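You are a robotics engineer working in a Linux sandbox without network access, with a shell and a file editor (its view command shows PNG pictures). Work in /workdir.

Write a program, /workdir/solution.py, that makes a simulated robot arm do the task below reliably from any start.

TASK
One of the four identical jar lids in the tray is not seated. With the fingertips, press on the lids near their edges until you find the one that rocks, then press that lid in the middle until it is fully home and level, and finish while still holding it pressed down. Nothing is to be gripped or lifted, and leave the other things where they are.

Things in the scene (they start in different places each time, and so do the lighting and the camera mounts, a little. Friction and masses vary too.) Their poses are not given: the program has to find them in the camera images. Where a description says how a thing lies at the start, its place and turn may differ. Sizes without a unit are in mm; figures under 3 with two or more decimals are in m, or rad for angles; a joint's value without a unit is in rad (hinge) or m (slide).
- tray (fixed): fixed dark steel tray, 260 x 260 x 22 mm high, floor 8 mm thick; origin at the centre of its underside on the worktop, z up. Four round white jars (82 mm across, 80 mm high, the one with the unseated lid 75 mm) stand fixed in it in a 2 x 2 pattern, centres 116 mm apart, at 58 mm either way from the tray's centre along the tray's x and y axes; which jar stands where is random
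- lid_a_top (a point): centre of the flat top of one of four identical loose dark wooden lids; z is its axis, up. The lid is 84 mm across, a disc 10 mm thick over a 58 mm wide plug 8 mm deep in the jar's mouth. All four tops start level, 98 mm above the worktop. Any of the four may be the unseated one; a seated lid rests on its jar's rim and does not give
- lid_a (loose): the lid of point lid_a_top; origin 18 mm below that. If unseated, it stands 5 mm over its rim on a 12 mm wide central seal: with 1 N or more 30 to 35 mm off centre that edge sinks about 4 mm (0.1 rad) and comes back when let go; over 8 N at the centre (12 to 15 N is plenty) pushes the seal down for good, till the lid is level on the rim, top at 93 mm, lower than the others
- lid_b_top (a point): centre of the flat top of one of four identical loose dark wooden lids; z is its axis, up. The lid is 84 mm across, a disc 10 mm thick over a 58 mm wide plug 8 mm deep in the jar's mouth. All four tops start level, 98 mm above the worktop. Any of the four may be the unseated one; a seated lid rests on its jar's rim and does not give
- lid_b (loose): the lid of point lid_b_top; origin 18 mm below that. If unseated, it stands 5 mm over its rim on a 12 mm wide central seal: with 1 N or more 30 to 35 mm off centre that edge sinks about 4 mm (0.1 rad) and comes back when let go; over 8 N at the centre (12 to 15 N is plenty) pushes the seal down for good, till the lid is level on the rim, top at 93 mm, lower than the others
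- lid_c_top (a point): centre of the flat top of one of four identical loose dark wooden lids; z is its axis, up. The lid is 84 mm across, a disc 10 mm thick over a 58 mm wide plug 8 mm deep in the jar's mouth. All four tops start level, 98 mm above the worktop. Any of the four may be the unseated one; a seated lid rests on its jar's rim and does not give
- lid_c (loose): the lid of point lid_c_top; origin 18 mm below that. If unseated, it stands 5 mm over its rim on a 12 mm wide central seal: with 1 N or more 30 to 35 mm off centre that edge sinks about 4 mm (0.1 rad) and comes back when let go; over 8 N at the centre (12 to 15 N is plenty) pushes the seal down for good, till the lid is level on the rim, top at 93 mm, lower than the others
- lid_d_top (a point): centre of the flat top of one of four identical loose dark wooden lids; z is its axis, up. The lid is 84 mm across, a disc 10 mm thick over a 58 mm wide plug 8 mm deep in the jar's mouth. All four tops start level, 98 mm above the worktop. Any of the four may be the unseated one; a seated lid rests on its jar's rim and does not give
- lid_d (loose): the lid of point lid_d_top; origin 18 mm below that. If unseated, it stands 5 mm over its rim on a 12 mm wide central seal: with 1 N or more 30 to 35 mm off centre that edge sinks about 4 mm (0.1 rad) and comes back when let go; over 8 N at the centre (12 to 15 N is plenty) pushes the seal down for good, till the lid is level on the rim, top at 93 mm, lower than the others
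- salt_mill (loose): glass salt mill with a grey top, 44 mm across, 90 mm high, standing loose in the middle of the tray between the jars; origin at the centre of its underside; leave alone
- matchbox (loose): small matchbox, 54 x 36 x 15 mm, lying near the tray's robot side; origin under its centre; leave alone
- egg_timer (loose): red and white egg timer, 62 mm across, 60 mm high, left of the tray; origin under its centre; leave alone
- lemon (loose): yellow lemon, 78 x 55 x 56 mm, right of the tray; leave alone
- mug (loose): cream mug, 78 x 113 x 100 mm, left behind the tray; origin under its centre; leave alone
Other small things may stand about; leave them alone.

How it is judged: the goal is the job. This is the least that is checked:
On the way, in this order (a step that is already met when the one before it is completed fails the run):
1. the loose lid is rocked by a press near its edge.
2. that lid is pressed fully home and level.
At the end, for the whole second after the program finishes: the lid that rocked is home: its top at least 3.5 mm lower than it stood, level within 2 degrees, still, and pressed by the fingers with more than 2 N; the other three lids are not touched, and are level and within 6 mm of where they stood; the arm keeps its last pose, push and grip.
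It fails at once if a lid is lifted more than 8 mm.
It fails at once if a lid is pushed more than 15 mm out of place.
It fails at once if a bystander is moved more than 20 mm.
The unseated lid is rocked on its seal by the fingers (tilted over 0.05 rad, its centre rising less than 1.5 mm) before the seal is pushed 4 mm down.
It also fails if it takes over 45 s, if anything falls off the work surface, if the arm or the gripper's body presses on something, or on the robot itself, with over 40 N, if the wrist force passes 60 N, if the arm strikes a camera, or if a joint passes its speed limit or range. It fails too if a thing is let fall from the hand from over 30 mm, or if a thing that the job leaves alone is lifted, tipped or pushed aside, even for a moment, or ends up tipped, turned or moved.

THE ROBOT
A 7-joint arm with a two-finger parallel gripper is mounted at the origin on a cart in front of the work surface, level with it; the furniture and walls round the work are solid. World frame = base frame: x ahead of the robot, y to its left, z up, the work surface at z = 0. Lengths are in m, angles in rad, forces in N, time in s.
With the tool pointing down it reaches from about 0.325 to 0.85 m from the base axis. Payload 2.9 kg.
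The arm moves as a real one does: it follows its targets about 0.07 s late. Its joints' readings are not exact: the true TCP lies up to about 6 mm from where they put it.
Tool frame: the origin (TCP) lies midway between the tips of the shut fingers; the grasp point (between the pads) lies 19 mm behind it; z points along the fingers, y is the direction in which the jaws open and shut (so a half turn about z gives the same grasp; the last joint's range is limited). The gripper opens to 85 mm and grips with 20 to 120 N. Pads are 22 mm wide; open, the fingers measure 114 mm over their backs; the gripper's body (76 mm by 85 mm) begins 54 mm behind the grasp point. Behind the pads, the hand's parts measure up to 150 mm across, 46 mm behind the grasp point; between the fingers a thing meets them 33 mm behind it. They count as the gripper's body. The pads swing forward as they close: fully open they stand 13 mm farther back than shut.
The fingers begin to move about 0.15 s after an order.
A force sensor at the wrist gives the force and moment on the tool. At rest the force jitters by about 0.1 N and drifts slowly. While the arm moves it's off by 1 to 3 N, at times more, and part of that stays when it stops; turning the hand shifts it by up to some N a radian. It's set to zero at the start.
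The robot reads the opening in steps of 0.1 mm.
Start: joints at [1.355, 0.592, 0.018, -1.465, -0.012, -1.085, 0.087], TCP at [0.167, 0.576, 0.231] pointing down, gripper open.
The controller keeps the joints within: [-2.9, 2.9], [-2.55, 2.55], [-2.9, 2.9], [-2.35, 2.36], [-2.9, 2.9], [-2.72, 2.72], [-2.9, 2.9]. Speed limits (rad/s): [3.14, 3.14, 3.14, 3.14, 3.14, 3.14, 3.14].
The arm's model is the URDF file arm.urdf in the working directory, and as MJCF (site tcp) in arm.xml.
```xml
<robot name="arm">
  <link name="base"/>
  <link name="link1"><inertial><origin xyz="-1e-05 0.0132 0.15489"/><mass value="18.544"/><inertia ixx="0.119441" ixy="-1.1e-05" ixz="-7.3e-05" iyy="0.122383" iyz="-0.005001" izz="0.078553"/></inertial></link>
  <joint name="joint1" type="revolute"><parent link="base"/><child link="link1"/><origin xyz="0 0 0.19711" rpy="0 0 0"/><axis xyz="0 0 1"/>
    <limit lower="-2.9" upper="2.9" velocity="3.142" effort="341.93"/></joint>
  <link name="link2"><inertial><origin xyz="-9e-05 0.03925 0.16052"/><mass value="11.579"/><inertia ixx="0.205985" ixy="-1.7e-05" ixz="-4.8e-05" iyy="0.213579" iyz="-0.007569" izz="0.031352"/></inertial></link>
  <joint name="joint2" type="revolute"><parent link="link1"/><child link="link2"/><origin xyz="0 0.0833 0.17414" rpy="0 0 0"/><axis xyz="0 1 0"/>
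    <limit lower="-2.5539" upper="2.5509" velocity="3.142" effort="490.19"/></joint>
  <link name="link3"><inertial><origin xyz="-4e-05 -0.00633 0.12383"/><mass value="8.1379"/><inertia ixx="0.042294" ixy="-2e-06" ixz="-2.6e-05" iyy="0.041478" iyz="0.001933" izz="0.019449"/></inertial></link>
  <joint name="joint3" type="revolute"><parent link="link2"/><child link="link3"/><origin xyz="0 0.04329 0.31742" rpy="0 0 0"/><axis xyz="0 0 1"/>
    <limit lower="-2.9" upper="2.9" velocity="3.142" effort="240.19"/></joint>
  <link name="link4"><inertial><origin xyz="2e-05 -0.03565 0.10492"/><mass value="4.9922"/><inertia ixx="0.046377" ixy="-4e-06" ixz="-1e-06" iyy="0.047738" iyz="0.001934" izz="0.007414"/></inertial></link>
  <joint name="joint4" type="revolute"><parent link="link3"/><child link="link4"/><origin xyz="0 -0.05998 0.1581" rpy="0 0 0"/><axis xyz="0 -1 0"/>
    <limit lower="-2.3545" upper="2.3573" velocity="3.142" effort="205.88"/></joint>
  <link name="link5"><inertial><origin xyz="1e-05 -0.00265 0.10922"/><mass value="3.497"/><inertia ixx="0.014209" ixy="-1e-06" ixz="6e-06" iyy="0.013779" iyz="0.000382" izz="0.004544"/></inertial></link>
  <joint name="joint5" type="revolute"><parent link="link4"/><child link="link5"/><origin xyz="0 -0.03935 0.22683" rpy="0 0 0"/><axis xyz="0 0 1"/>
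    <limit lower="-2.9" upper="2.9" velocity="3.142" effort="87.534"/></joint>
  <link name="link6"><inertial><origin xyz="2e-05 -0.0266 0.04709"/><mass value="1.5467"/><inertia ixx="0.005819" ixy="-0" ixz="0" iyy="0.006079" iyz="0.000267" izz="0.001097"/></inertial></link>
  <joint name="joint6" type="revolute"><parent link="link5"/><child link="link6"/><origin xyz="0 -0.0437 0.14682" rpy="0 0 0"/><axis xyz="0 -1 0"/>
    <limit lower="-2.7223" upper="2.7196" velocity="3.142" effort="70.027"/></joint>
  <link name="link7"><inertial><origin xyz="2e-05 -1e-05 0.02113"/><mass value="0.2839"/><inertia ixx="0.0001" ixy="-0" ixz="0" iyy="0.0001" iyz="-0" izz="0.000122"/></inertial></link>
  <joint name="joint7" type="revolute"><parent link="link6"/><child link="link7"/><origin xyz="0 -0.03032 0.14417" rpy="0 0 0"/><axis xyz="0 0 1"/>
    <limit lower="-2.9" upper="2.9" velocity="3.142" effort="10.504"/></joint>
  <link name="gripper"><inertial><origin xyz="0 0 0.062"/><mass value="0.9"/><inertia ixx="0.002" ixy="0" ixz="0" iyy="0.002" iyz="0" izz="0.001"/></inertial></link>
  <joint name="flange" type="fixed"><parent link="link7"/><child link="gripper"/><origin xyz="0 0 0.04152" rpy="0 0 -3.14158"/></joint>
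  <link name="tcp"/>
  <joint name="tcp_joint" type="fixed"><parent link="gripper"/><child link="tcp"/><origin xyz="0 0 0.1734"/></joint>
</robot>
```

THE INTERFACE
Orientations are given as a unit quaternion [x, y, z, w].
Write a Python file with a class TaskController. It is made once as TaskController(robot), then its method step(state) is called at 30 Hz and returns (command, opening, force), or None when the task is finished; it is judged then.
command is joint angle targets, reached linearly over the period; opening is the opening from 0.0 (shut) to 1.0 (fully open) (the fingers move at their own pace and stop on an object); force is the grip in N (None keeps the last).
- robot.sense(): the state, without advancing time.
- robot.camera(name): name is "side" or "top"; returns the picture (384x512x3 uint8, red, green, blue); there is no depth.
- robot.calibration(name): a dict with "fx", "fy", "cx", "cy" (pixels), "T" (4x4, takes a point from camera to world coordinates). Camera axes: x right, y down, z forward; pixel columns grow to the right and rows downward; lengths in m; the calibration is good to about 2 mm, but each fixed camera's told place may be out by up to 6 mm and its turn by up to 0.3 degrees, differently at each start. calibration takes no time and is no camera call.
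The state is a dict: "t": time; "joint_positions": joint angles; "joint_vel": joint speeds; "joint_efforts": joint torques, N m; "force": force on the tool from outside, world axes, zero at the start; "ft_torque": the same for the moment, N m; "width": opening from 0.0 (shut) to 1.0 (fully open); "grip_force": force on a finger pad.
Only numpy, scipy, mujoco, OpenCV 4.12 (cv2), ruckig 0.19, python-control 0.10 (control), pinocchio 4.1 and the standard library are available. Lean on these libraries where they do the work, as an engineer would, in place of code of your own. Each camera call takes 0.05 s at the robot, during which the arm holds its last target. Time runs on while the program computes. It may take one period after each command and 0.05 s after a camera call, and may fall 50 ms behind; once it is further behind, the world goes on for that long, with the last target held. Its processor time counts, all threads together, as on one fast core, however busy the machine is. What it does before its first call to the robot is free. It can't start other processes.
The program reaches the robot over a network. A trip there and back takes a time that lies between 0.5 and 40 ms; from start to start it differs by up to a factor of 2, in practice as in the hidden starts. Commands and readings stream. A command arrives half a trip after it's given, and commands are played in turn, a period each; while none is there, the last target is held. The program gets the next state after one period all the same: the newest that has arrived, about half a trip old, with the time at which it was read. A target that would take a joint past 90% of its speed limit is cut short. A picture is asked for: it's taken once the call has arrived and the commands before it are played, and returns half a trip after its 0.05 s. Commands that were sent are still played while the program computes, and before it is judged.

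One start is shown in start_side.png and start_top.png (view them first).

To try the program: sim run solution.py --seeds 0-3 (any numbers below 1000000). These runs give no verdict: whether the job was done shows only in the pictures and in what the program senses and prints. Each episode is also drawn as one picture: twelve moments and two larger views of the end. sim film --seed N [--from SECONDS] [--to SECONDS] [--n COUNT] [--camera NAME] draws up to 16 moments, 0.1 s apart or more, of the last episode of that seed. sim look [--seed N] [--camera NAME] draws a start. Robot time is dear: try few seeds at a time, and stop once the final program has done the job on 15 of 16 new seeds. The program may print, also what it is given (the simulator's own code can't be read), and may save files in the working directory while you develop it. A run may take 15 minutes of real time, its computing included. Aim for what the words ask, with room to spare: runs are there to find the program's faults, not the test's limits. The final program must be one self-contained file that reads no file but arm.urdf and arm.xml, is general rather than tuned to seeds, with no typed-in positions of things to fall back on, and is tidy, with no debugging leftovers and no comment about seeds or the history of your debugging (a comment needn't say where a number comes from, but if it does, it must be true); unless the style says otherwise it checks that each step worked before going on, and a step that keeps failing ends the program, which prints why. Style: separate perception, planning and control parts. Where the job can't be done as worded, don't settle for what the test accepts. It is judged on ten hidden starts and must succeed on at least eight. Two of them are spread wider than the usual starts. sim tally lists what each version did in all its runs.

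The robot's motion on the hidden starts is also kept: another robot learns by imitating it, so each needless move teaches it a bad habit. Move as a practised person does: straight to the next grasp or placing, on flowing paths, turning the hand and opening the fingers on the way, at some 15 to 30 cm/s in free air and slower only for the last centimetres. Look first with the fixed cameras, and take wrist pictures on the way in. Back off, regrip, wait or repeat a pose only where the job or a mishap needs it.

View /workdir/start_side.png

View /workdir/start_top.png

```bash
cd /workdir; ls -la; cat arm.xml; sim --help; nproc
```

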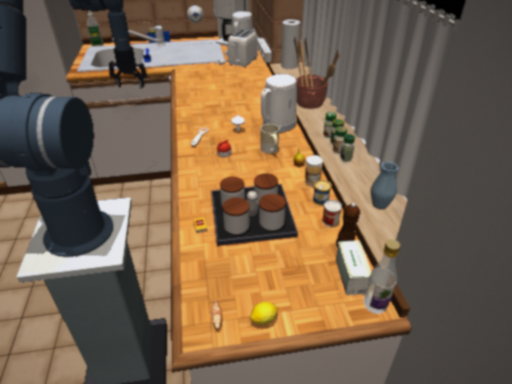

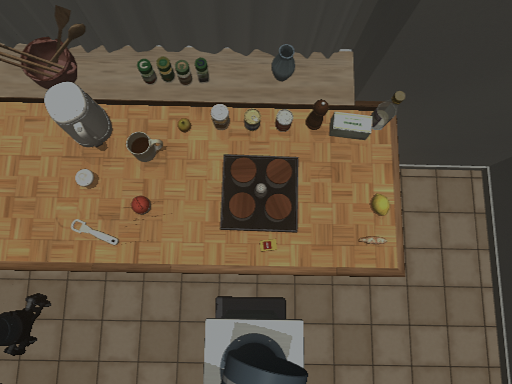

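```text
total 452
drwxr-xr-x  3 agent agent   4096 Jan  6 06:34 .
drwxr-xr-x 23 root  root    4096 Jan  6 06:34 ..
-rw-r--r--  1 agent agent   3506 Jan  1  1970 arm.urdf
-rw-r--r--  1 agent agent   2439 Jan  1  1970 arm.xml
drwxr-xr-x  2 agent agent   4096 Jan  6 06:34 pics
-rw-r--r--  1 agent agent 224489 Jan  1  1970 start_side.png
-rw-r--r--  1 agent agent 216775 Jan  1  1970 start_top.png
<mujoco model="arm">
  <compiler angle="radian" eulerseq="XYZ"/>
  <worldbody>
    <body name="link1" pos="0 0 0.19711" euler="0 0 0">
      <joint name="joint1" axis="0 0 1" range="-2.9 2.9" armature="8.77"/>
      <inertial pos="-1e-05 0.0132 0.15489" mass="18.544" fullinertia="0.119441 0.122383 0.078553 -1.1e-05 -7.3e-05 -0.005001"/>
      <body name="link2" pos="0 0.0833 0.17414" euler="0 0 0">
        <joint name="joint2" axis="0 1 0" range="-2.5539 2.5509" armature="25.7"/>
        <inertial pos="-9e-05 0.03925 0.16052" mass="11.579" fullinertia="0.205985 0.213579 0.031352 -1.7e-05 -4.8e-05 -0.007569"/>
        <body name="link3" pos="0 0.04329 0.31742" euler="0 0 0">
          <joint name="joint3" axis="0 0 1" range="-2.9 2.9" armature="4.81"/>
          <inertial pos="-4e-05 -0.00633 0.12383" mass="8.1379" fullinertia="0.042294 0.041478 0.019449 -2e-06 -2.6e-05 0.001933"/>
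          <body name="link4" pos="0 -0.05998 0.1581" euler="0 0 0">
            <joint name="joint4" axis="0 -1 0" range="-2.3545 2.3573" armature="4.63"/>
            <inertial pos="2e-05 -0.03565 0.10492" mass="4.9922" fullinertia="0.046377 0.047738 0.007414 -4e-06 -1e-06 0.001934"/>
            <body name="link5" pos="0 -0.03935 0.22683" euler="0 0 0">
              <joint name="joint5" axis="0 0 1" range="-2.9 2.9" armature="0.949"/>
              <inertial pos="1e-05 -0.00265 0.10922" mass="3.497" fullinertia="0.014209 0.013779 0.004544 -1e-06 6e-06 0.000382"/>
              <body name="link6" pos="0 -0.0437 0.14682" euler="0 0 0">
                <joint name="joint6" axis="0 -1 0" range="-2.7223 2.7196" armature="0.903"/>
                <inertial pos="2e-05 -0.0266 0.04709" mass="1.5467" fullinertia="0.005819 0.006079 0.001097 -0 0 0.000267"/>
                <body name="link7" pos="0 -0.03032 0.14417" euler="0 0 0">
                  <joint name="joint7" axis="0 0 1" range="-2.9 2.9" armature="0.0408"/>
                  <inertial pos="2e-05 -1e-05 0.02113" mass="0.2839" fullinertia="0.0001 0.0001 0.000122 -0 0 -0"/>
                  <body name="gripper" pos="0 0 0.04152" euler="0 0 -3.14158">
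                    <inertial pos="0 0 0.062" mass="0.9" diaginertia="0.002 0.002 0.001"/>
                    <site name="tcp" pos="0 0 0.1734"/>
                  </body>
                </body>
              </body>
            </body>
          </body>
        </body>
      </body>
    </body>
  </worldbody>
</mujoco>usage: sim [-h] {run,look,film,tally} ...

positional arguments:
  {run,look,film,tally}

options:
  -h, --help            show this help message and exit
4
```

```bash
cd /workdir; sim run --help; sim look --help; sim film --help; for s in 1 2 3 4 5 6; do sim look --seed $s; done; ls pics
```

```text
usage: sim run [-h] [--seeds SEEDS] [--film] program

positional arguments:
  program

options:
  -h, --help     show this help message and exit
  --seeds SEEDS
  --film
usage: sim look [-h] [--seed SEED] [--camera CAMERA]

options:
  -h, --help       show this help message and exit
  --seed SEED
  --camera CAMERA
usage: sim film [-h] [--seed SEED] [--from START] [--to STOP] [--n N]
                [--camera CAMERA]

options:
  -h, --help       show this help message and exit
  --seed SEED
  --from START
  --to STOP
  --n N
  --camera CAMERA
picture: /workdir/pics/look_1.png
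picture: /workdir/pics/look_2.png
picture: /workdir/pics/look_3.png
picture: /workdir/pics/look_4.png
picture: /workdir/pics/look_5.png
picture: /workdir/pics/look_6.png
look_1.png
look_2.png
look_3.png
look_4.png
look_5.png
look_6.png
```

```bash
cd /workdir; cat > grab.py <<'E'
import numpy as np, pickle, time, os
class TaskController:
    def __init__(s, robot):
        d={n:(robot.camera(n),robot.calibration(n)) for n in ("top","side")}
        d['state']=robot.sense()
        os.makedirs('data',exist_ok=True)
        pickle.dump(d,open('data/%d.pkl'%(time.time()*1000),'wb'))
        print(d['top'][1],d['side'][1],d['state'])
    def step(s,st): return None
E
sim run grab.py --seeds 0-1; ls data; python -c "
import cv2;print(cv2.imread('pics/look_1.png').shape)"
```

View /workdir/pics/look_1.png

```text
seed 0: ran (1.42 s)
  peaks (forces smoothed over 0.04 s; joint_speed as a share of its limit): {'wrist_N': 0.65, 'joint_speed': 0.0}
  printed:
    {'fx': 406.39910511457435, 'fy': 406.39910511457435, 'cx': 250.8428649432315, 'cy': 188.58270339655974, 'T': array([[ 0.00258797, -0.98312192,  0.18293333,  0.33162085],
           [-0.99999392, -0.00297182, -0.00182416,  0.05676808],
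           [ 0.00233701, -0.18292749, -0.98312363,  1.3779508 ],
           [ 0.        ,  0.        ,  0.        ,  1.        ]])} {'fx': 398.3315772437606, 'fy': 398.3315772437606, 'cx': 253.09464026796752, 'cy': 185.30089481047466, 'T': array([[ 0.98529191, -0.11721297,  0.12434216,  0.3901044 ],
           [-0.16979961, -0.5898956 ,  0.78942464, -1.00306222],
           [-0.01918191, -0.79892697, -0.60112208,  0.87251905],
           [ 0.        ,  0.        ,  0.        ,  1.        ]])} {'t': 0.125, 'joint_positions': array([ 1.35481049,  0.60174599,  0.02009882, -1.47127754, -0.01046564,
           -1.08485701,  0.08718619]), 'joint_vel': array([ 0.0013947 ,  0.00759696,  0.00453092, -0.00490231,  0.00212331,
           -0.00150243,  0.00080456]), 'joint_efforts': array([-2.70366266e-01, -8.20663118e+01, -7.07790102e+00,  2.25744192e+01,
           -1.76480495e+00, -7.52470612e-03,  4.58046761e-02]), 'force': array([-0.24321207,  0.09432028,  0.438978  ]), 'ft_torque': array([0.00995307, 0.01404586, 0.00483749]), 'grip_force': 0.0, 'width': 1.000117096018735}
seed 1: ran (1.42 s)
  peaks (forces smoothed over 0.04 s; joint_speed as a share of its limit): {'wrist_N': 0.65, 'joint_speed': 0.0}
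  printed:
    {'fx': 406.39910511457435, 'fy': 406.39910511457435, 'cx': 250.8428649432315, 'cy': 188.58270339655974, 'T': array([[-0.01908021, -0.98713382,  0.15875381,  0.33139708],
           [-0.99981127,  0.01825731, -0.00664053,  0.04607748],
           [ 0.00365667, -0.15885056, -0.98729587,  1.37346705],
           [ 0.        ,  0.        ,  0.        ,  1.        ]])} {'fx': 398.3315772437606, 'fy': 398.3315772437606, 'cx': 253.09464026796752, 'cy': 185.30089481047466, 'T': array([[ 0.98867057, -0.10074781,  0.1112672 ,  0.4076867 ],
           [-0.14983667, -0.61839272,  0.7714528 , -0.99807062],
           [-0.00891535, -0.77938458, -0.6264824 ,  0.89572161],
           [ 0.        ,  0.        ,  0.        ,  1.        ]])} {'t': 0.1167, 'joint_positions': array([ 1.35479685,  0.60166824,  0.02005765, -1.47123012, -0.01047636,
           -1.08486064,  0.08718895]), 'joint_vel': array([ 3.71819569e-03,  7.66258346e-03,  5.10692854e-03, -4.49578134e-03,
            1.94899193e-03, -8.48038468e-05, -4.18223654e-04]), 'joint_efforts': array([-3.07333579e-01, -8.20329534e+01, -7.10814593e+00,  2.26033052e+01,
           -1.77190540e+00, -3.72565064e-02,  3.82472172e-03]), 'force': array([-0.13239893,  0.36354185,  0.53795458]), 'ft_torque': array([0.01311703, 0.00774617, 0.00581811]), 'grip_force': 0.0, 'width': 1.000117096018735}
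2 run
1799217320869.pkl
1799217321760.pkl
(384, 512, 3)
```

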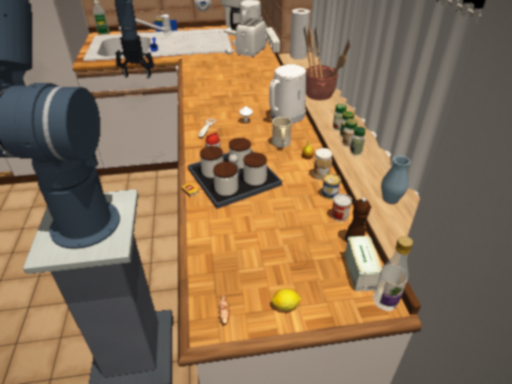

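```bash
cd /workdir; for s in 1 2 3 4 5 6 7 8 9 10 11 12; do sim look --seed $s --camera top; done; ls pics
```

```text
picture: /workdir/pics/look_7.png
picture: /workdir/pics/look_8.png
picture: /workdir/pics/look_9.png
picture: /workdir/pics/look_10.png
picture: /workdir/pics/look_11.png
picture: /workdir/pics/look_12.png
picture: /workdir/pics/look_13.png
picture: /workdir/pics/look_14.png
picture: /workdir/pics/look_15.png
picture: /workdir/pics/look_16.png
picture: /workdir/pics/look_17.png
picture: /workdir/pics/look_18.png
look_1.png
look_10.png
look_11.png
look_12.png
look_13.png
look_14.png
look_15.png
look_16.png
look_17.png
look_18.png
look_2.png
look_3.png
look_4.png
look_5.png
look_6.png
look_7.png
look_8.png
look_9.png
```

```bash
cd /workdir; python -c "
import cv2,numpy as np,pickle,glob
I=[cv2.imread('pics/look_%d.png'%i) for i in range(7,19)]
cv2.imwrite('m.png',np.vstack([np.hstack(I[i:i+3]) for i in range(0,12,3)]))
o=[]
for f in sorted(glob.glob('data/*.pkl')):
    d=pickle.load(open(f,'rb'))
    o.append(np.hstack([cv2.resize(d['top'][0][120:260,150:330,::-1],None,fx=4,fy=4,interpolation=cv2.INTER_NEAREST),cv2.resize(d['side'][0][120:260,160:340,::-1],None,fx=4,fy=4,interpolation=cv2.INTER_NEAREST)]))
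cv2.imwrite('z.png',np.vstack(o))
"
```

View /workdir/m.png

View /workdir/z.png

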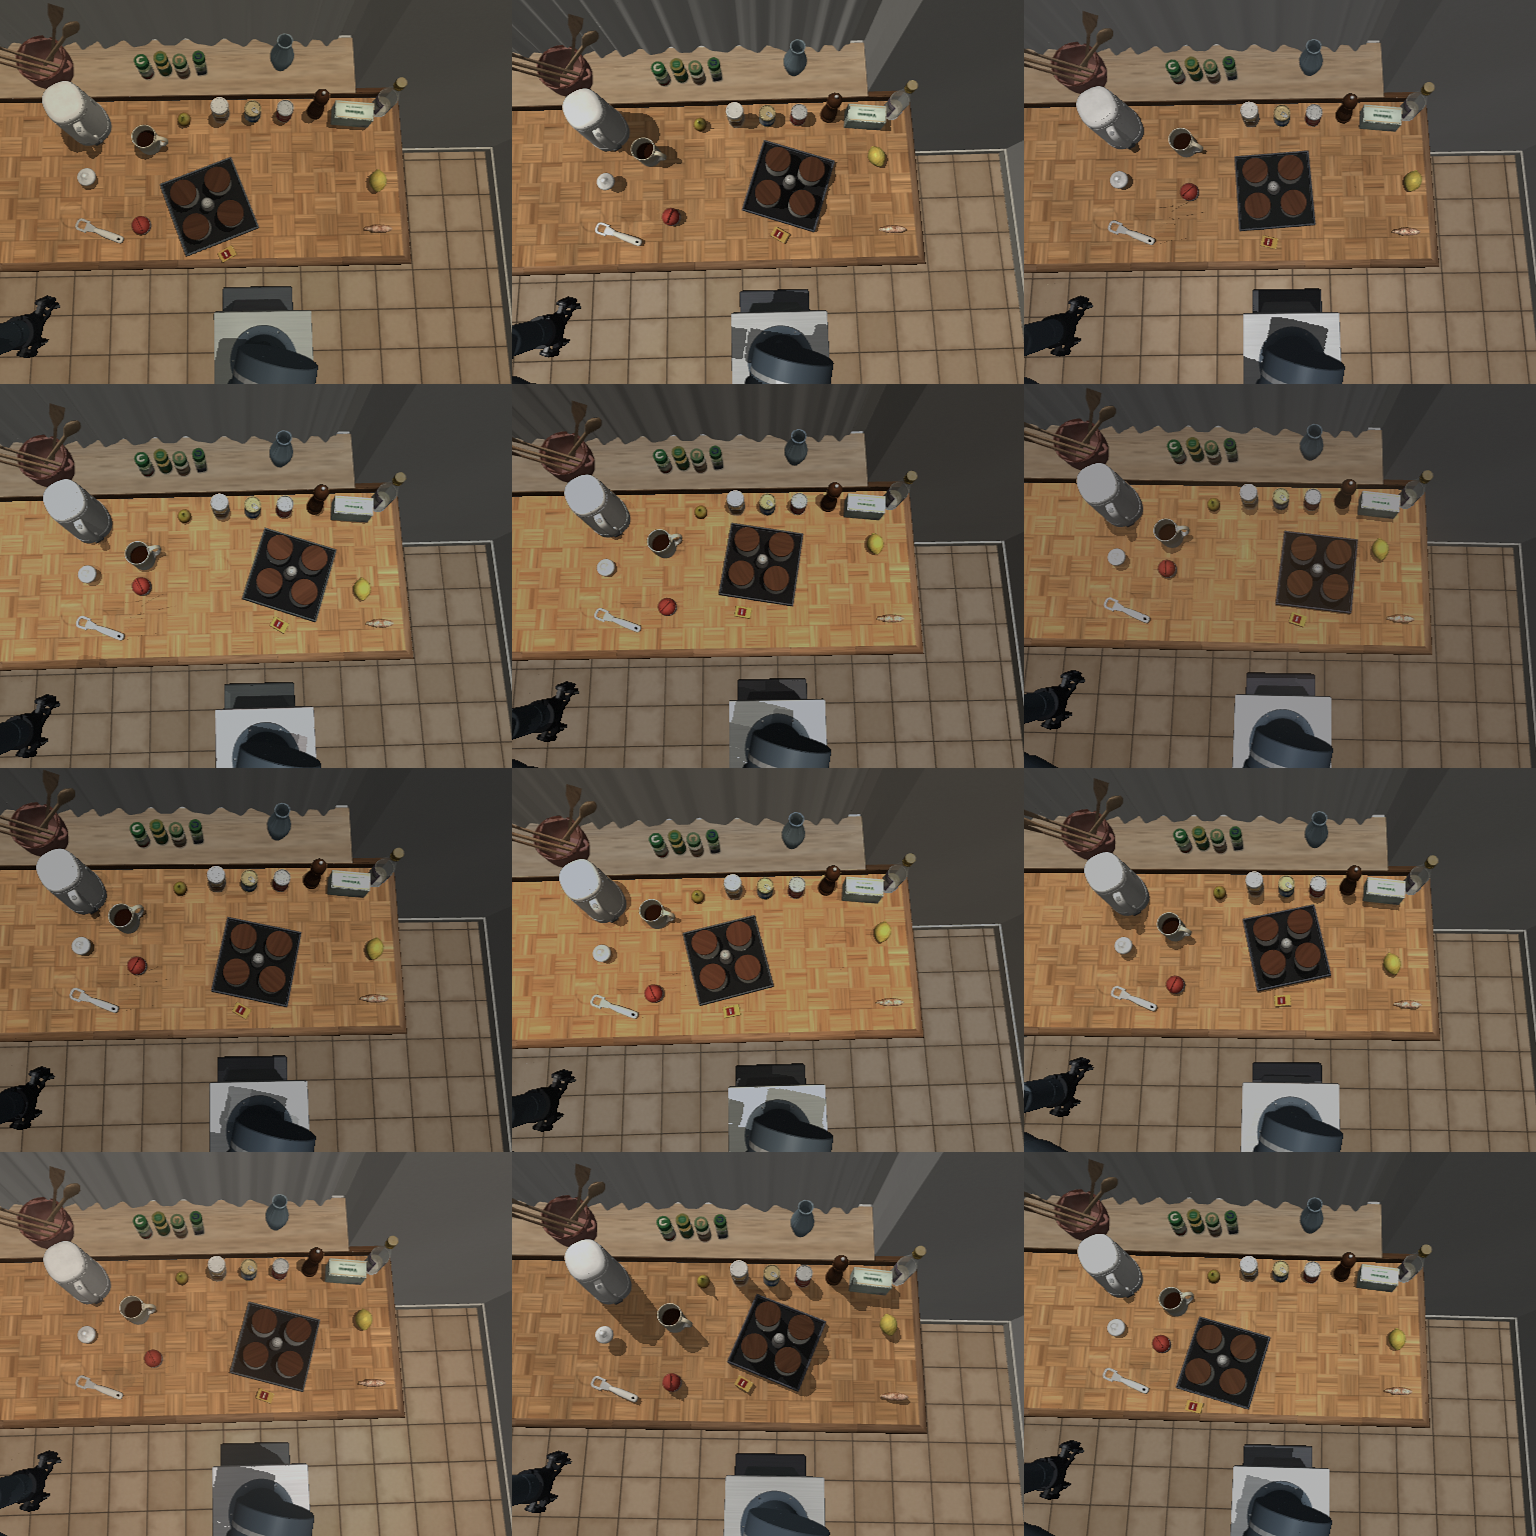

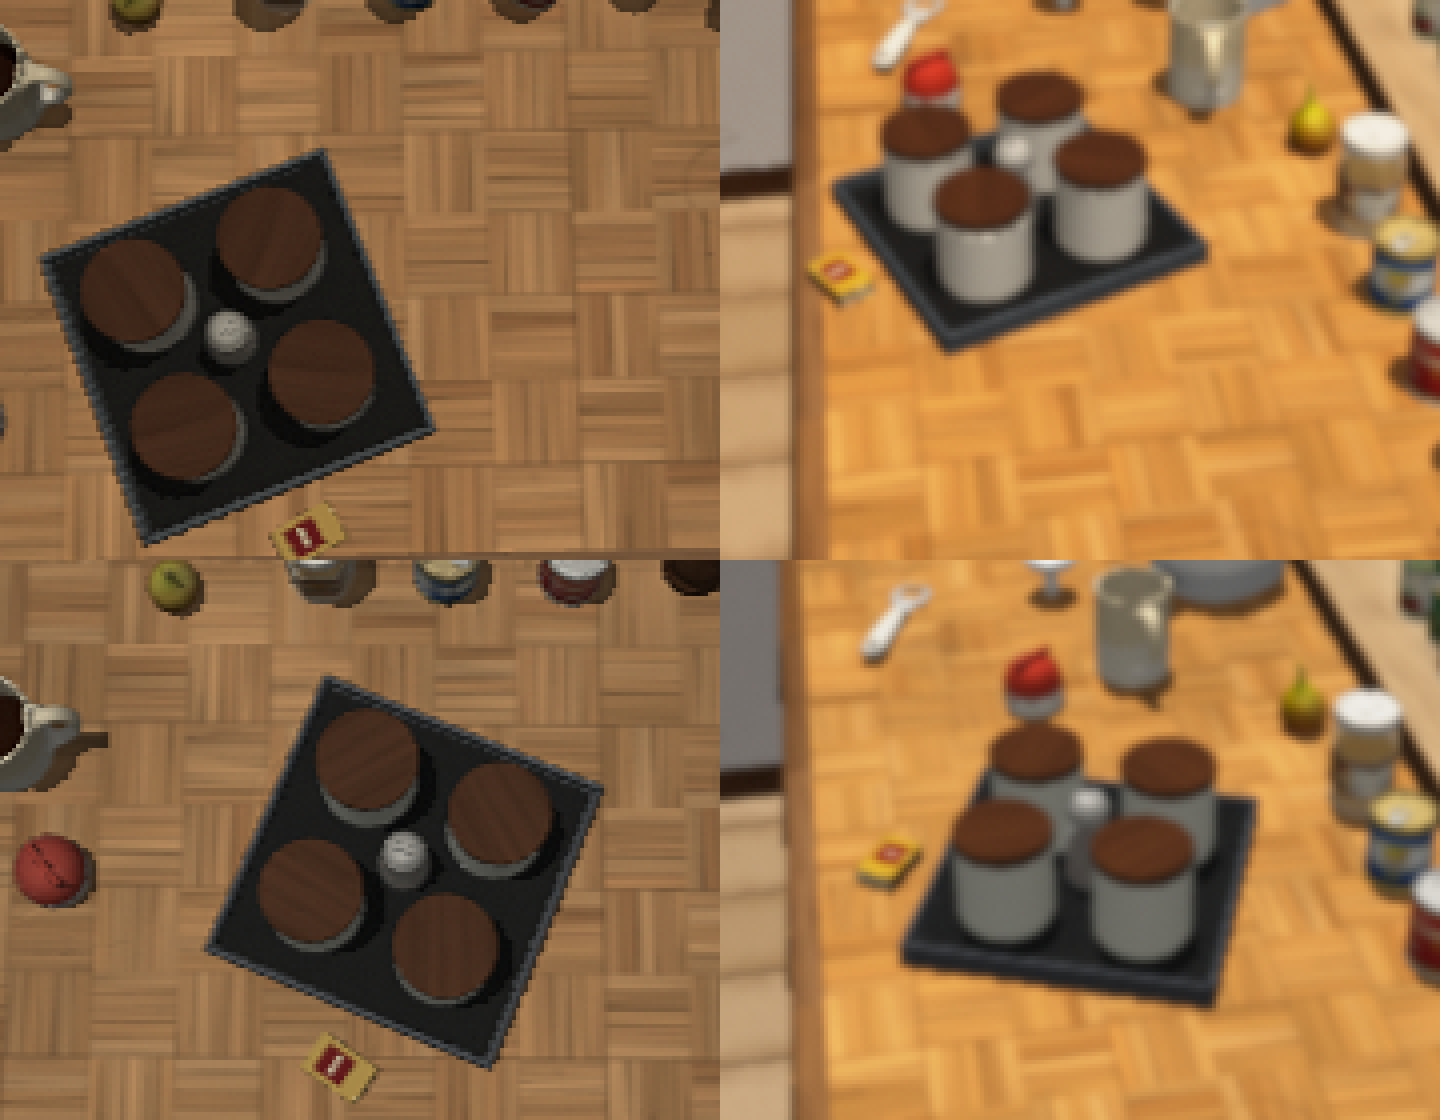

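```bash
cd /workdir; for s in $(seq 13 30); do sim look --seed $s --camera top >/dev/null; done; cat > t0.py <<'E'
import cv2,numpy as np,pickle,glob,mujoco
m=mujoco.MjModel.from_xml_path('arm.xml');d=mujoco.MjData(m)
for q in ([1.355, 0.592, 0.018, -1.465, -0.012, -1.085, 0.087],[1.35481049,0.60174599,0.02009882,-1.47127754,-0.01046564,-1.08485701,0.08718619]):
    d.qpos[:]=q;mujoco.mj_forward(m,d);print(d.site_xpos,d.site_xmat.reshape(3,3).round(3),d.qfrc_bias)
o=[]
I=[cv2.imread('pics/look_%d.png'%i) for i in range(7,37)]
for im in I:
    f=im[120:270,150:360].astype(np.float32)+4
    b,g,r=cv2.split(f)
    o.append(np.hstack([im[120:270,150:360],cv2.cvtColor(np.clip((r-g)/(r+g)*900,0,255).astype(np.uint8),cv2.COLOR_GRAY2BGR)]))
cv2.imwrite('m.png',np.vstack([np.hstack(o[i:i+4]) for i in range(0,28,4)]))
E
python t0.py
```

View /workdir/m.png

```text
[[0.1674768  0.57604771 0.23124038]] [[ 0.279  0.96   0.   ]
 [ 0.96  -0.279 -0.   ]
 [-0.     0.001 -1.   ]] [ 0.00000000e+00 -8.28150646e+01 -7.14077203e+00  2.35934097e+01
 -1.78527829e+00 -1.38925246e-03 -2.57657929e-08]
[[0.16500091 0.57198559 0.22308409]] [[ 0.278  0.961 -0.005]
 [ 0.96  -0.278 -0.015]
 [-0.016 -0.001 -1.   ]] [ 0.00000000e+00 -8.34313667e+01 -7.20732274e+00  2.33361071e+01
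 -1.76173805e+00 -5.46824276e-02  4.97545473e-07]
```

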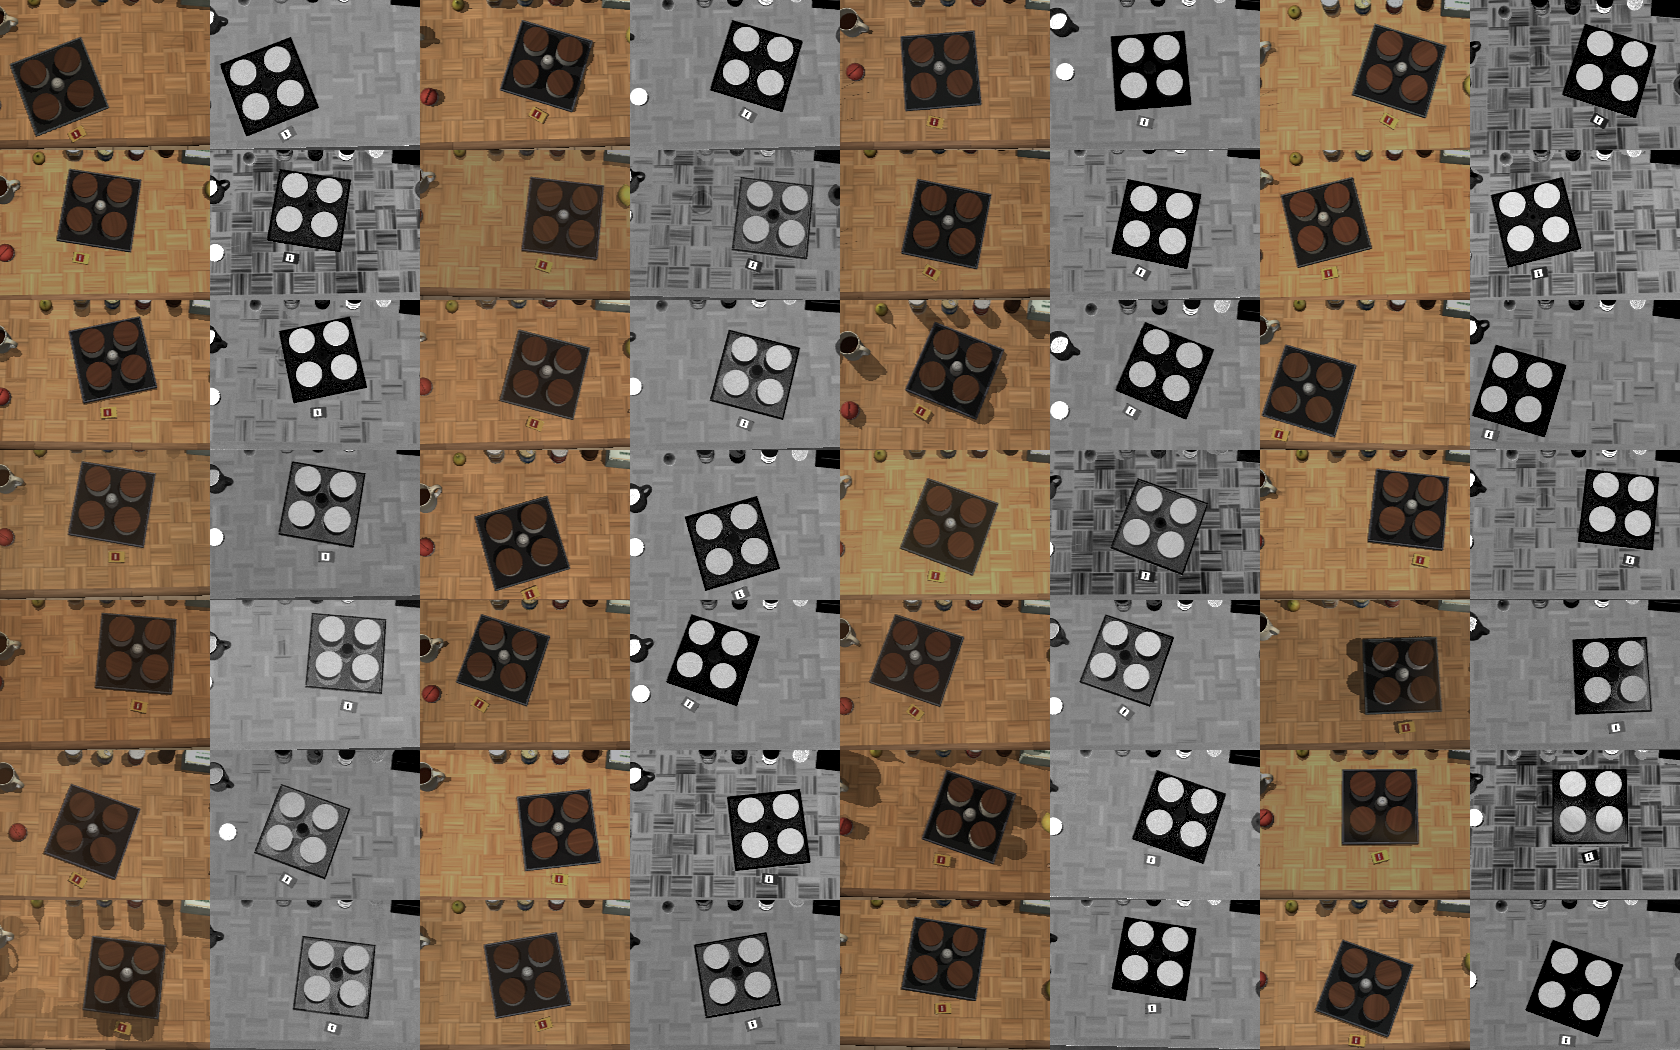

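```bash
cd /workdir; cat > perc.py <<'E'
import cv2, numpy as np
from scipy.ndimage import map_coordinates
from scipy.optimize import minimize
LID_RADIUS=0.042; LID_THICKNESS=0.010; LID_TOP=0.098; JAR_OFFSET=0.058
CORNERS=np.array([[-1,1],[1,1],[1,-1],[-1,-1]])
def rot2(a):
    return np.array([[np.cos(a),-np.sin(a)],[np.sin(a),np.cos(a)]])
def lid_centres(pose):
    return pose[:2]+JAR_OFFSET*CORNERS@rot2(pose[2]).T
class View:
    def __init__(self,image,cal):
        self.image=image.astype(np.float32); self.cal=cal
        self.T=np.asarray(cal["T"]); self.eye=self.T[:3,3]
        r,g=self.image[...,0]+4,self.image[...,1]+4
        self.redness=np.clip((r-g)/(r+g),0,0.3)
    def project(self,p):
        c=(p-self.eye)@self.T[:3,:3]; k=self.cal
        return k["fx"]*c[...,0]/c[...,2]+k["cx"],k["fy"]*c[...,1]/c[...,2]+k["cy"]
    def redness_at(self,xy,z):
        u,v=self.project(np.concatenate([xy,np.full(xy.shape[:-1]+(1,),z)],-1))
        return map_coordinates(self.redness,[v,u],order=1)
def search(view):
    cell=0.004
    xs,ys=np.arange(0.2,0.95,cell),np.arange(-0.5,0.5,cell)
    grid=np.stack(np.meshgrid(xs,ys,indexing="ij"),-1)
    plan=view.redness_at(grid,LID_TOP-LID_THICKNESS/2)
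    k=np.arange(-14,15)*cell; r=np.hypot(*np.meshgrid(k,k))
    disc,ring=r<LID_RADIUS-0.003,(r>LID_RADIUS+0.003)&(r<LID_RADIUS+0.014)
    resp=cv2.filter2D(plan,-1,(disc/disc.sum()-ring/ring.sum()).astype(np.float32))
    best=(-1,None)
    for a in np.radians(np.arange(-45,45,3)):
        sh=np.rint(lid_centres(np.array([0,0,a]))/cell).astype(int)
        s=np.min([np.roll(resp,-d,(0,1)) for d in sh],0)
        i=np.unravel_index(s.argmax(),s.shape)
        if s[i]>best[0]: best=(s[i],np.append(grid[i],a))
    return best
def refine(view,pose):
    a=np.linspace(0,2*np.pi,48,endpoint=False); n=np.c_[np.cos(a),np.sin(a)]
    steps=np.array([0.0015,0.004])
    def cost(p):
        c=lid_centres(p)
        d=(view.eye[:2]-c)*LID_THICKNESS/(view.eye[2]-LID_TOP+LID_THICKNESS)
        o=c[:,None]+LID_RADIUS*n+d[:,None]*(d@n.T>0)[...,None]
        off=steps[:,None,None,None]*n
        return np.mean(view.redness_at(o+off,LID_TOP)-view.redness_at(o-off,LID_TOP))
    r=minimize(cost,pose,method="Nelder-Mead",options=dict(initial_simplex=pose+np.vstack([np.zeros(3),np.diag([.004,.004,.03])]),xatol=2e-4,fatol=1e-4))
    return r.x,-r.fun
E
cat > t1.py <<'E'
from perc import *
import pickle,glob,time
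for f in sorted(glob.glob('data/*.pkl')):
    d=pickle.load(open(f,'rb'));t=time.time()
    T=View(*d['top']);S=View(*d['side'])
    s,p=search(T);a=refine(T,p);b=refine(S,a[0]);print(s,p,a,b,time.time()-t)
for i in range(7,37):
    T=View(cv2.imread('pics/look_%d.png'%i)[...,::-1],d['top'][1]);s,p=search(T);print(i,round(s,3),p.round(3),refine(T,p))
E
python t1.py
cat > exp1.py <<'E'
import sys; sys.path.insert(0,'/workdir')
import mujoco,pickle,time
E
cat perc.py >> exp1.py; cat >> exp1.py <<'E'
from scipy.spatial.transform import Rotation as Ro
DT=1/30
class TaskController:
    def __init__(s,robot):
        s.r=robot; s.m=mujoco.MjModel.from_xml_path('arm.xml'); s.d=mujoco.MjData(s.m)
        s.log=[];s.pics=[];s.g=s.run();s.st=None;s.tag=''
    def fk(s,q):
        s.d.qpos[:]=q;mujoco.mj_kinematics(s.m,s.d);mujoco.mj_comPos(s.m,s.d)
        return s.d.site_xpos[0].copy(),s.d.site_xmat[0].reshape(3,3).copy()
    def ik(s,p,yaw):
        R=Ro.from_euler('z',yaw).as_matrix()@np.diag([1,-1,-1]);q=s.q.copy()
        for _ in range(3):
            a,B=s.fk(q);J=np.zeros((6,7));mujoco.mj_jacSite(s.m,s.d,J[:3],J[3:],0)
            e=np.r_[p-a,Ro.from_matrix(R@B.T).as_rotvec()];J[:,2]=0
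            q+=J.T@np.linalg.solve(J@J.T+1e-6*np.eye(6),e)
        s.q=q;s.p=np.array(p);s.yaw=yaw;return q
    def move(s,p,yaw,T):
        p0,y0=s.p.copy(),s.yaw;n=int(T*30)
        for i in range(1,n+1):
            u=i/n;u=u**3*(10-15*u+6*u*u);yield s.ik(p0+(p-p0)*u,y0+(yaw-y0)*u)
    def pic(s):
        s.pics.append((s.tag,s.st,{n:(s.r.camera(n),s.r.calibration(n)) for n in ('top','side')}))
    def run(s):
        s.pic();d=s.pics[0][2];T=View(*d['top']);S=View(*d['side'])
        a,_=refine(T,search(T)[1]);b,_=refine(S,a);pose=a.copy();pose[0]=(a[0]+b[0])/2;print(a,b)
        s.q=np.array([1.355, 0.592, 0.018, -1.465, -0.012, -1.085, 0.087]);s.p,R=s.fk(s.q);s.yaw=np.arctan2(R[1,0],R[0,0])
        s.tag='hold'
        for i in range(10): yield s.q
        C=lid_centres(pose);ax=rot2(pose[2])[:,0]
        for k in range(4):
            xy=C[k]-CORNERS[k,0]*ax*0.038
            s.tag='go%d'%k
            yield from s.move(np.r_[xy,0.125],pose[2],3.2 if k==0 else .8)
            s.tag='wait%d'%k
            for i in range(12): yield s.q
            if k in(0,2): s.pic()
            yield s.q
            f0=s.st['force'][2];s.tag='down%d'%k
            while s.st['force'][2]-f0<3 and s.fk(s.st['joint_positions'])[0][2]>0.085:
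                yield s.ik(s.p-[0,0,0.010*DT],s.yaw)
            s.tag='stay%d'%k
            for i in range(8): yield s.q
            s.pic()
            s.tag='up%d'%k
            yield from s.move(np.r_[xy,0.125],pose[2],.5)
    def step(s,st):
        s.st=st
        try:q=next(s.g)
        except StopIteration:
            pickle.dump((s.log,s.pics),open('exp_%d.pkl'%time.time(),'wb'));return None
        s.log.append((s.tag,st,q.copy(),s.p.copy(),s.fk(st['joint_positions'])[0]))
        return q,0.0,40
E
sim run exp1.py --seeds 0
```

```text
0.19416909 [0.496      0.18       0.31415927] (array([0.49614516, 0.17996855, 0.35815016]), np.float64(0.16570259630680084)) (array([0.50450001, 0.17539865, 0.35805319]), np.float64(0.049680277705192566)) 0.044098854064941406
0.19311737 [ 0.556       0.052      -0.36651914] (array([ 0.55867324,  0.05359918, -0.3916031 ]), np.float64(0.15838457643985748)) (array([ 0.55217102,  0.0615445 , -0.39130026]), np.float64(0.0631399154663086)) 0.04714322090148926
7 0.198 [0.524 0.196 0.367] (array([0.5260416 , 0.19703558, 0.38278437]), np.float64(0.16290947794914246))
8 0.194 [ 0.596 -0.032 -0.262] (array([ 0.59893399, -0.03232514, -0.29362204]), np.float64(0.15422050654888153))
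9 0.198 [0.58  0.056 0.105] (array([0.58042076, 0.05781452, 0.08389755]), np.float64(0.1604597419500351))
10 0.206 [ 0.584 -0.076 -0.314] (array([ 0.5834319 , -0.07729724, -0.30495816]), np.float64(0.17635996639728546))
11 0.174 [ 0.616  0.06  -0.157] (array([ 0.61853536,  0.06012694, -0.15312381]), np.float64(0.13743825256824493))
12 0.106 [ 0.592 -0.092 -0.105] (array([ 0.59061625, -0.08873301, -0.11780224]), np.float64(0.08764821290969849))
13 0.206 [ 0.568  0.032 -0.209] (array([ 0.56935545,  0.03299736, -0.2006461 ]), np.float64(0.1762722283601761))
14 0.218 [0.576 0.176 0.262] (array([0.57792983, 0.17481759, 0.25974482]), np.float64(0.17984998226165771))
15 0.212 [0.62  0.016 0.209] (array([0.62185811, 0.01757704, 0.21448456]), np.float64(0.15880513191223145))
16 0.128 [ 0.568 -0.032 -0.262] (array([ 0.56845855, -0.0292883 , -0.25404091]), np.float64(0.10216444730758667))
17 0.187 [ 0.584  0.008 -0.367] (array([ 0.58575894,  0.00728273, -0.38922132]), np.float64(0.1563456952571869))
18 0.186 [ 0.512  0.228 -0.262] (array([ 0.51234696,  0.22846443, -0.28170046]), np.float64(0.1418197900056839))
19 0.14 [ 0.64   0.02  -0.157] (array([ 0.63776449,  0.01836729, -0.16988705]), np.float64(0.1219397559762001))
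20 0.175 [0.508 0.052 0.262] (array([0.50713201, 0.05317288, 0.28989657]), np.float64(0.15108560025691986))
21 0.13 [ 0.564  0.028 -0.367] (array([ 0.56367001,  0.0265617 , -0.35455282]), np.float64(0.11131593585014343))
22 0.198 [ 0.62  -0.108 -0.105] (array([ 0.62146535, -0.10894574, -0.11654864]), np.float64(0.15429100394248962))
23 0.118 [ 0.64  -0.068 -0.105] (array([ 0.64131011, -0.06600235, -0.08463298]), np.float64(0.10393529385328293))
24 0.197 [ 0.616  0.116 -0.314] (array([ 0.6208538 ,  0.11653254, -0.3207755 ]), np.float64(0.13816885650157928))
25 0.146 [ 0.62   0.136 -0.314] (array([ 0.61874624,  0.13825147, -0.33041188]), np.float64(0.11018126457929611))
26 0.106 [ 0.568 -0.088  0.   ] (array([ 0.56402812, -0.08471926,  0.03896812]), np.float64(0.11727946996688843))
27 0.094 [ 0.544  0.084 -0.367] (array([ 0.54550288,  0.08282747, -0.35035826]), np.float64(0.0761532187461853))
28 0.201 [ 0.548 -0.072  0.105] (array([ 0.55026456, -0.07130397,  0.11333478]), np.float64(0.15754655003547668))
29 0.2 [ 0.592 -0.044 -0.314] (array([ 0.59598344, -0.04431221, -0.33372002]), np.float64(0.1464417725801468))
30 0.155 [ 0.628 -0.012 -0.052] (array([ 0.629823  , -0.00872943,  0.00738266]), np.float64(0.1646462231874466))
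31 0.089 [ 0.56  -0.032 -0.105] (array([ 0.55881244, -0.02805024, -0.11956423]), np.float64(0.08090000599622726))
32 0.137 [0.568 0.036 0.209] (array([0.56732422, 0.03674305, 0.17936052]), np.float64(0.11017107963562012))
33 0.2 [ 0.62   0.044 -0.157] (array([ 0.62248212,  0.04138996, -0.15911437]), np.float64(0.15152660012245178))
34 0.196 [ 0.524  0.04  -0.314] (array([ 0.523316  ,  0.04148137, -0.34740436]), np.float64(0.16616512835025787))
35 0.198 [ 0.544  0.012 -0.209] (array([ 0.54312009,  0.01038192, -0.18540555]), np.float64(0.16165786981582642))
36 0.163 [ 0.536 -0.08   0.052] (array([ 0.5371346 , -0.07605349,  0.06110933]), np.float64(0.14608661830425262))
seed 0: ran (25.67 s, 0.06 s of it while the program computed)
  peaks (forces smoothed over 0.04 s; joint_speed as a share of its limit): {'wrist_N': 16.34, 'joint_speed': 0.22}
  printed:
    [ 0.55867324  0.05359918 -0.3916031 ] [ 0.55217102  0.0615445  -0.39130026]
seed 0 drawn, picture: /workdir/pics/film_3_0.png
1 run
```

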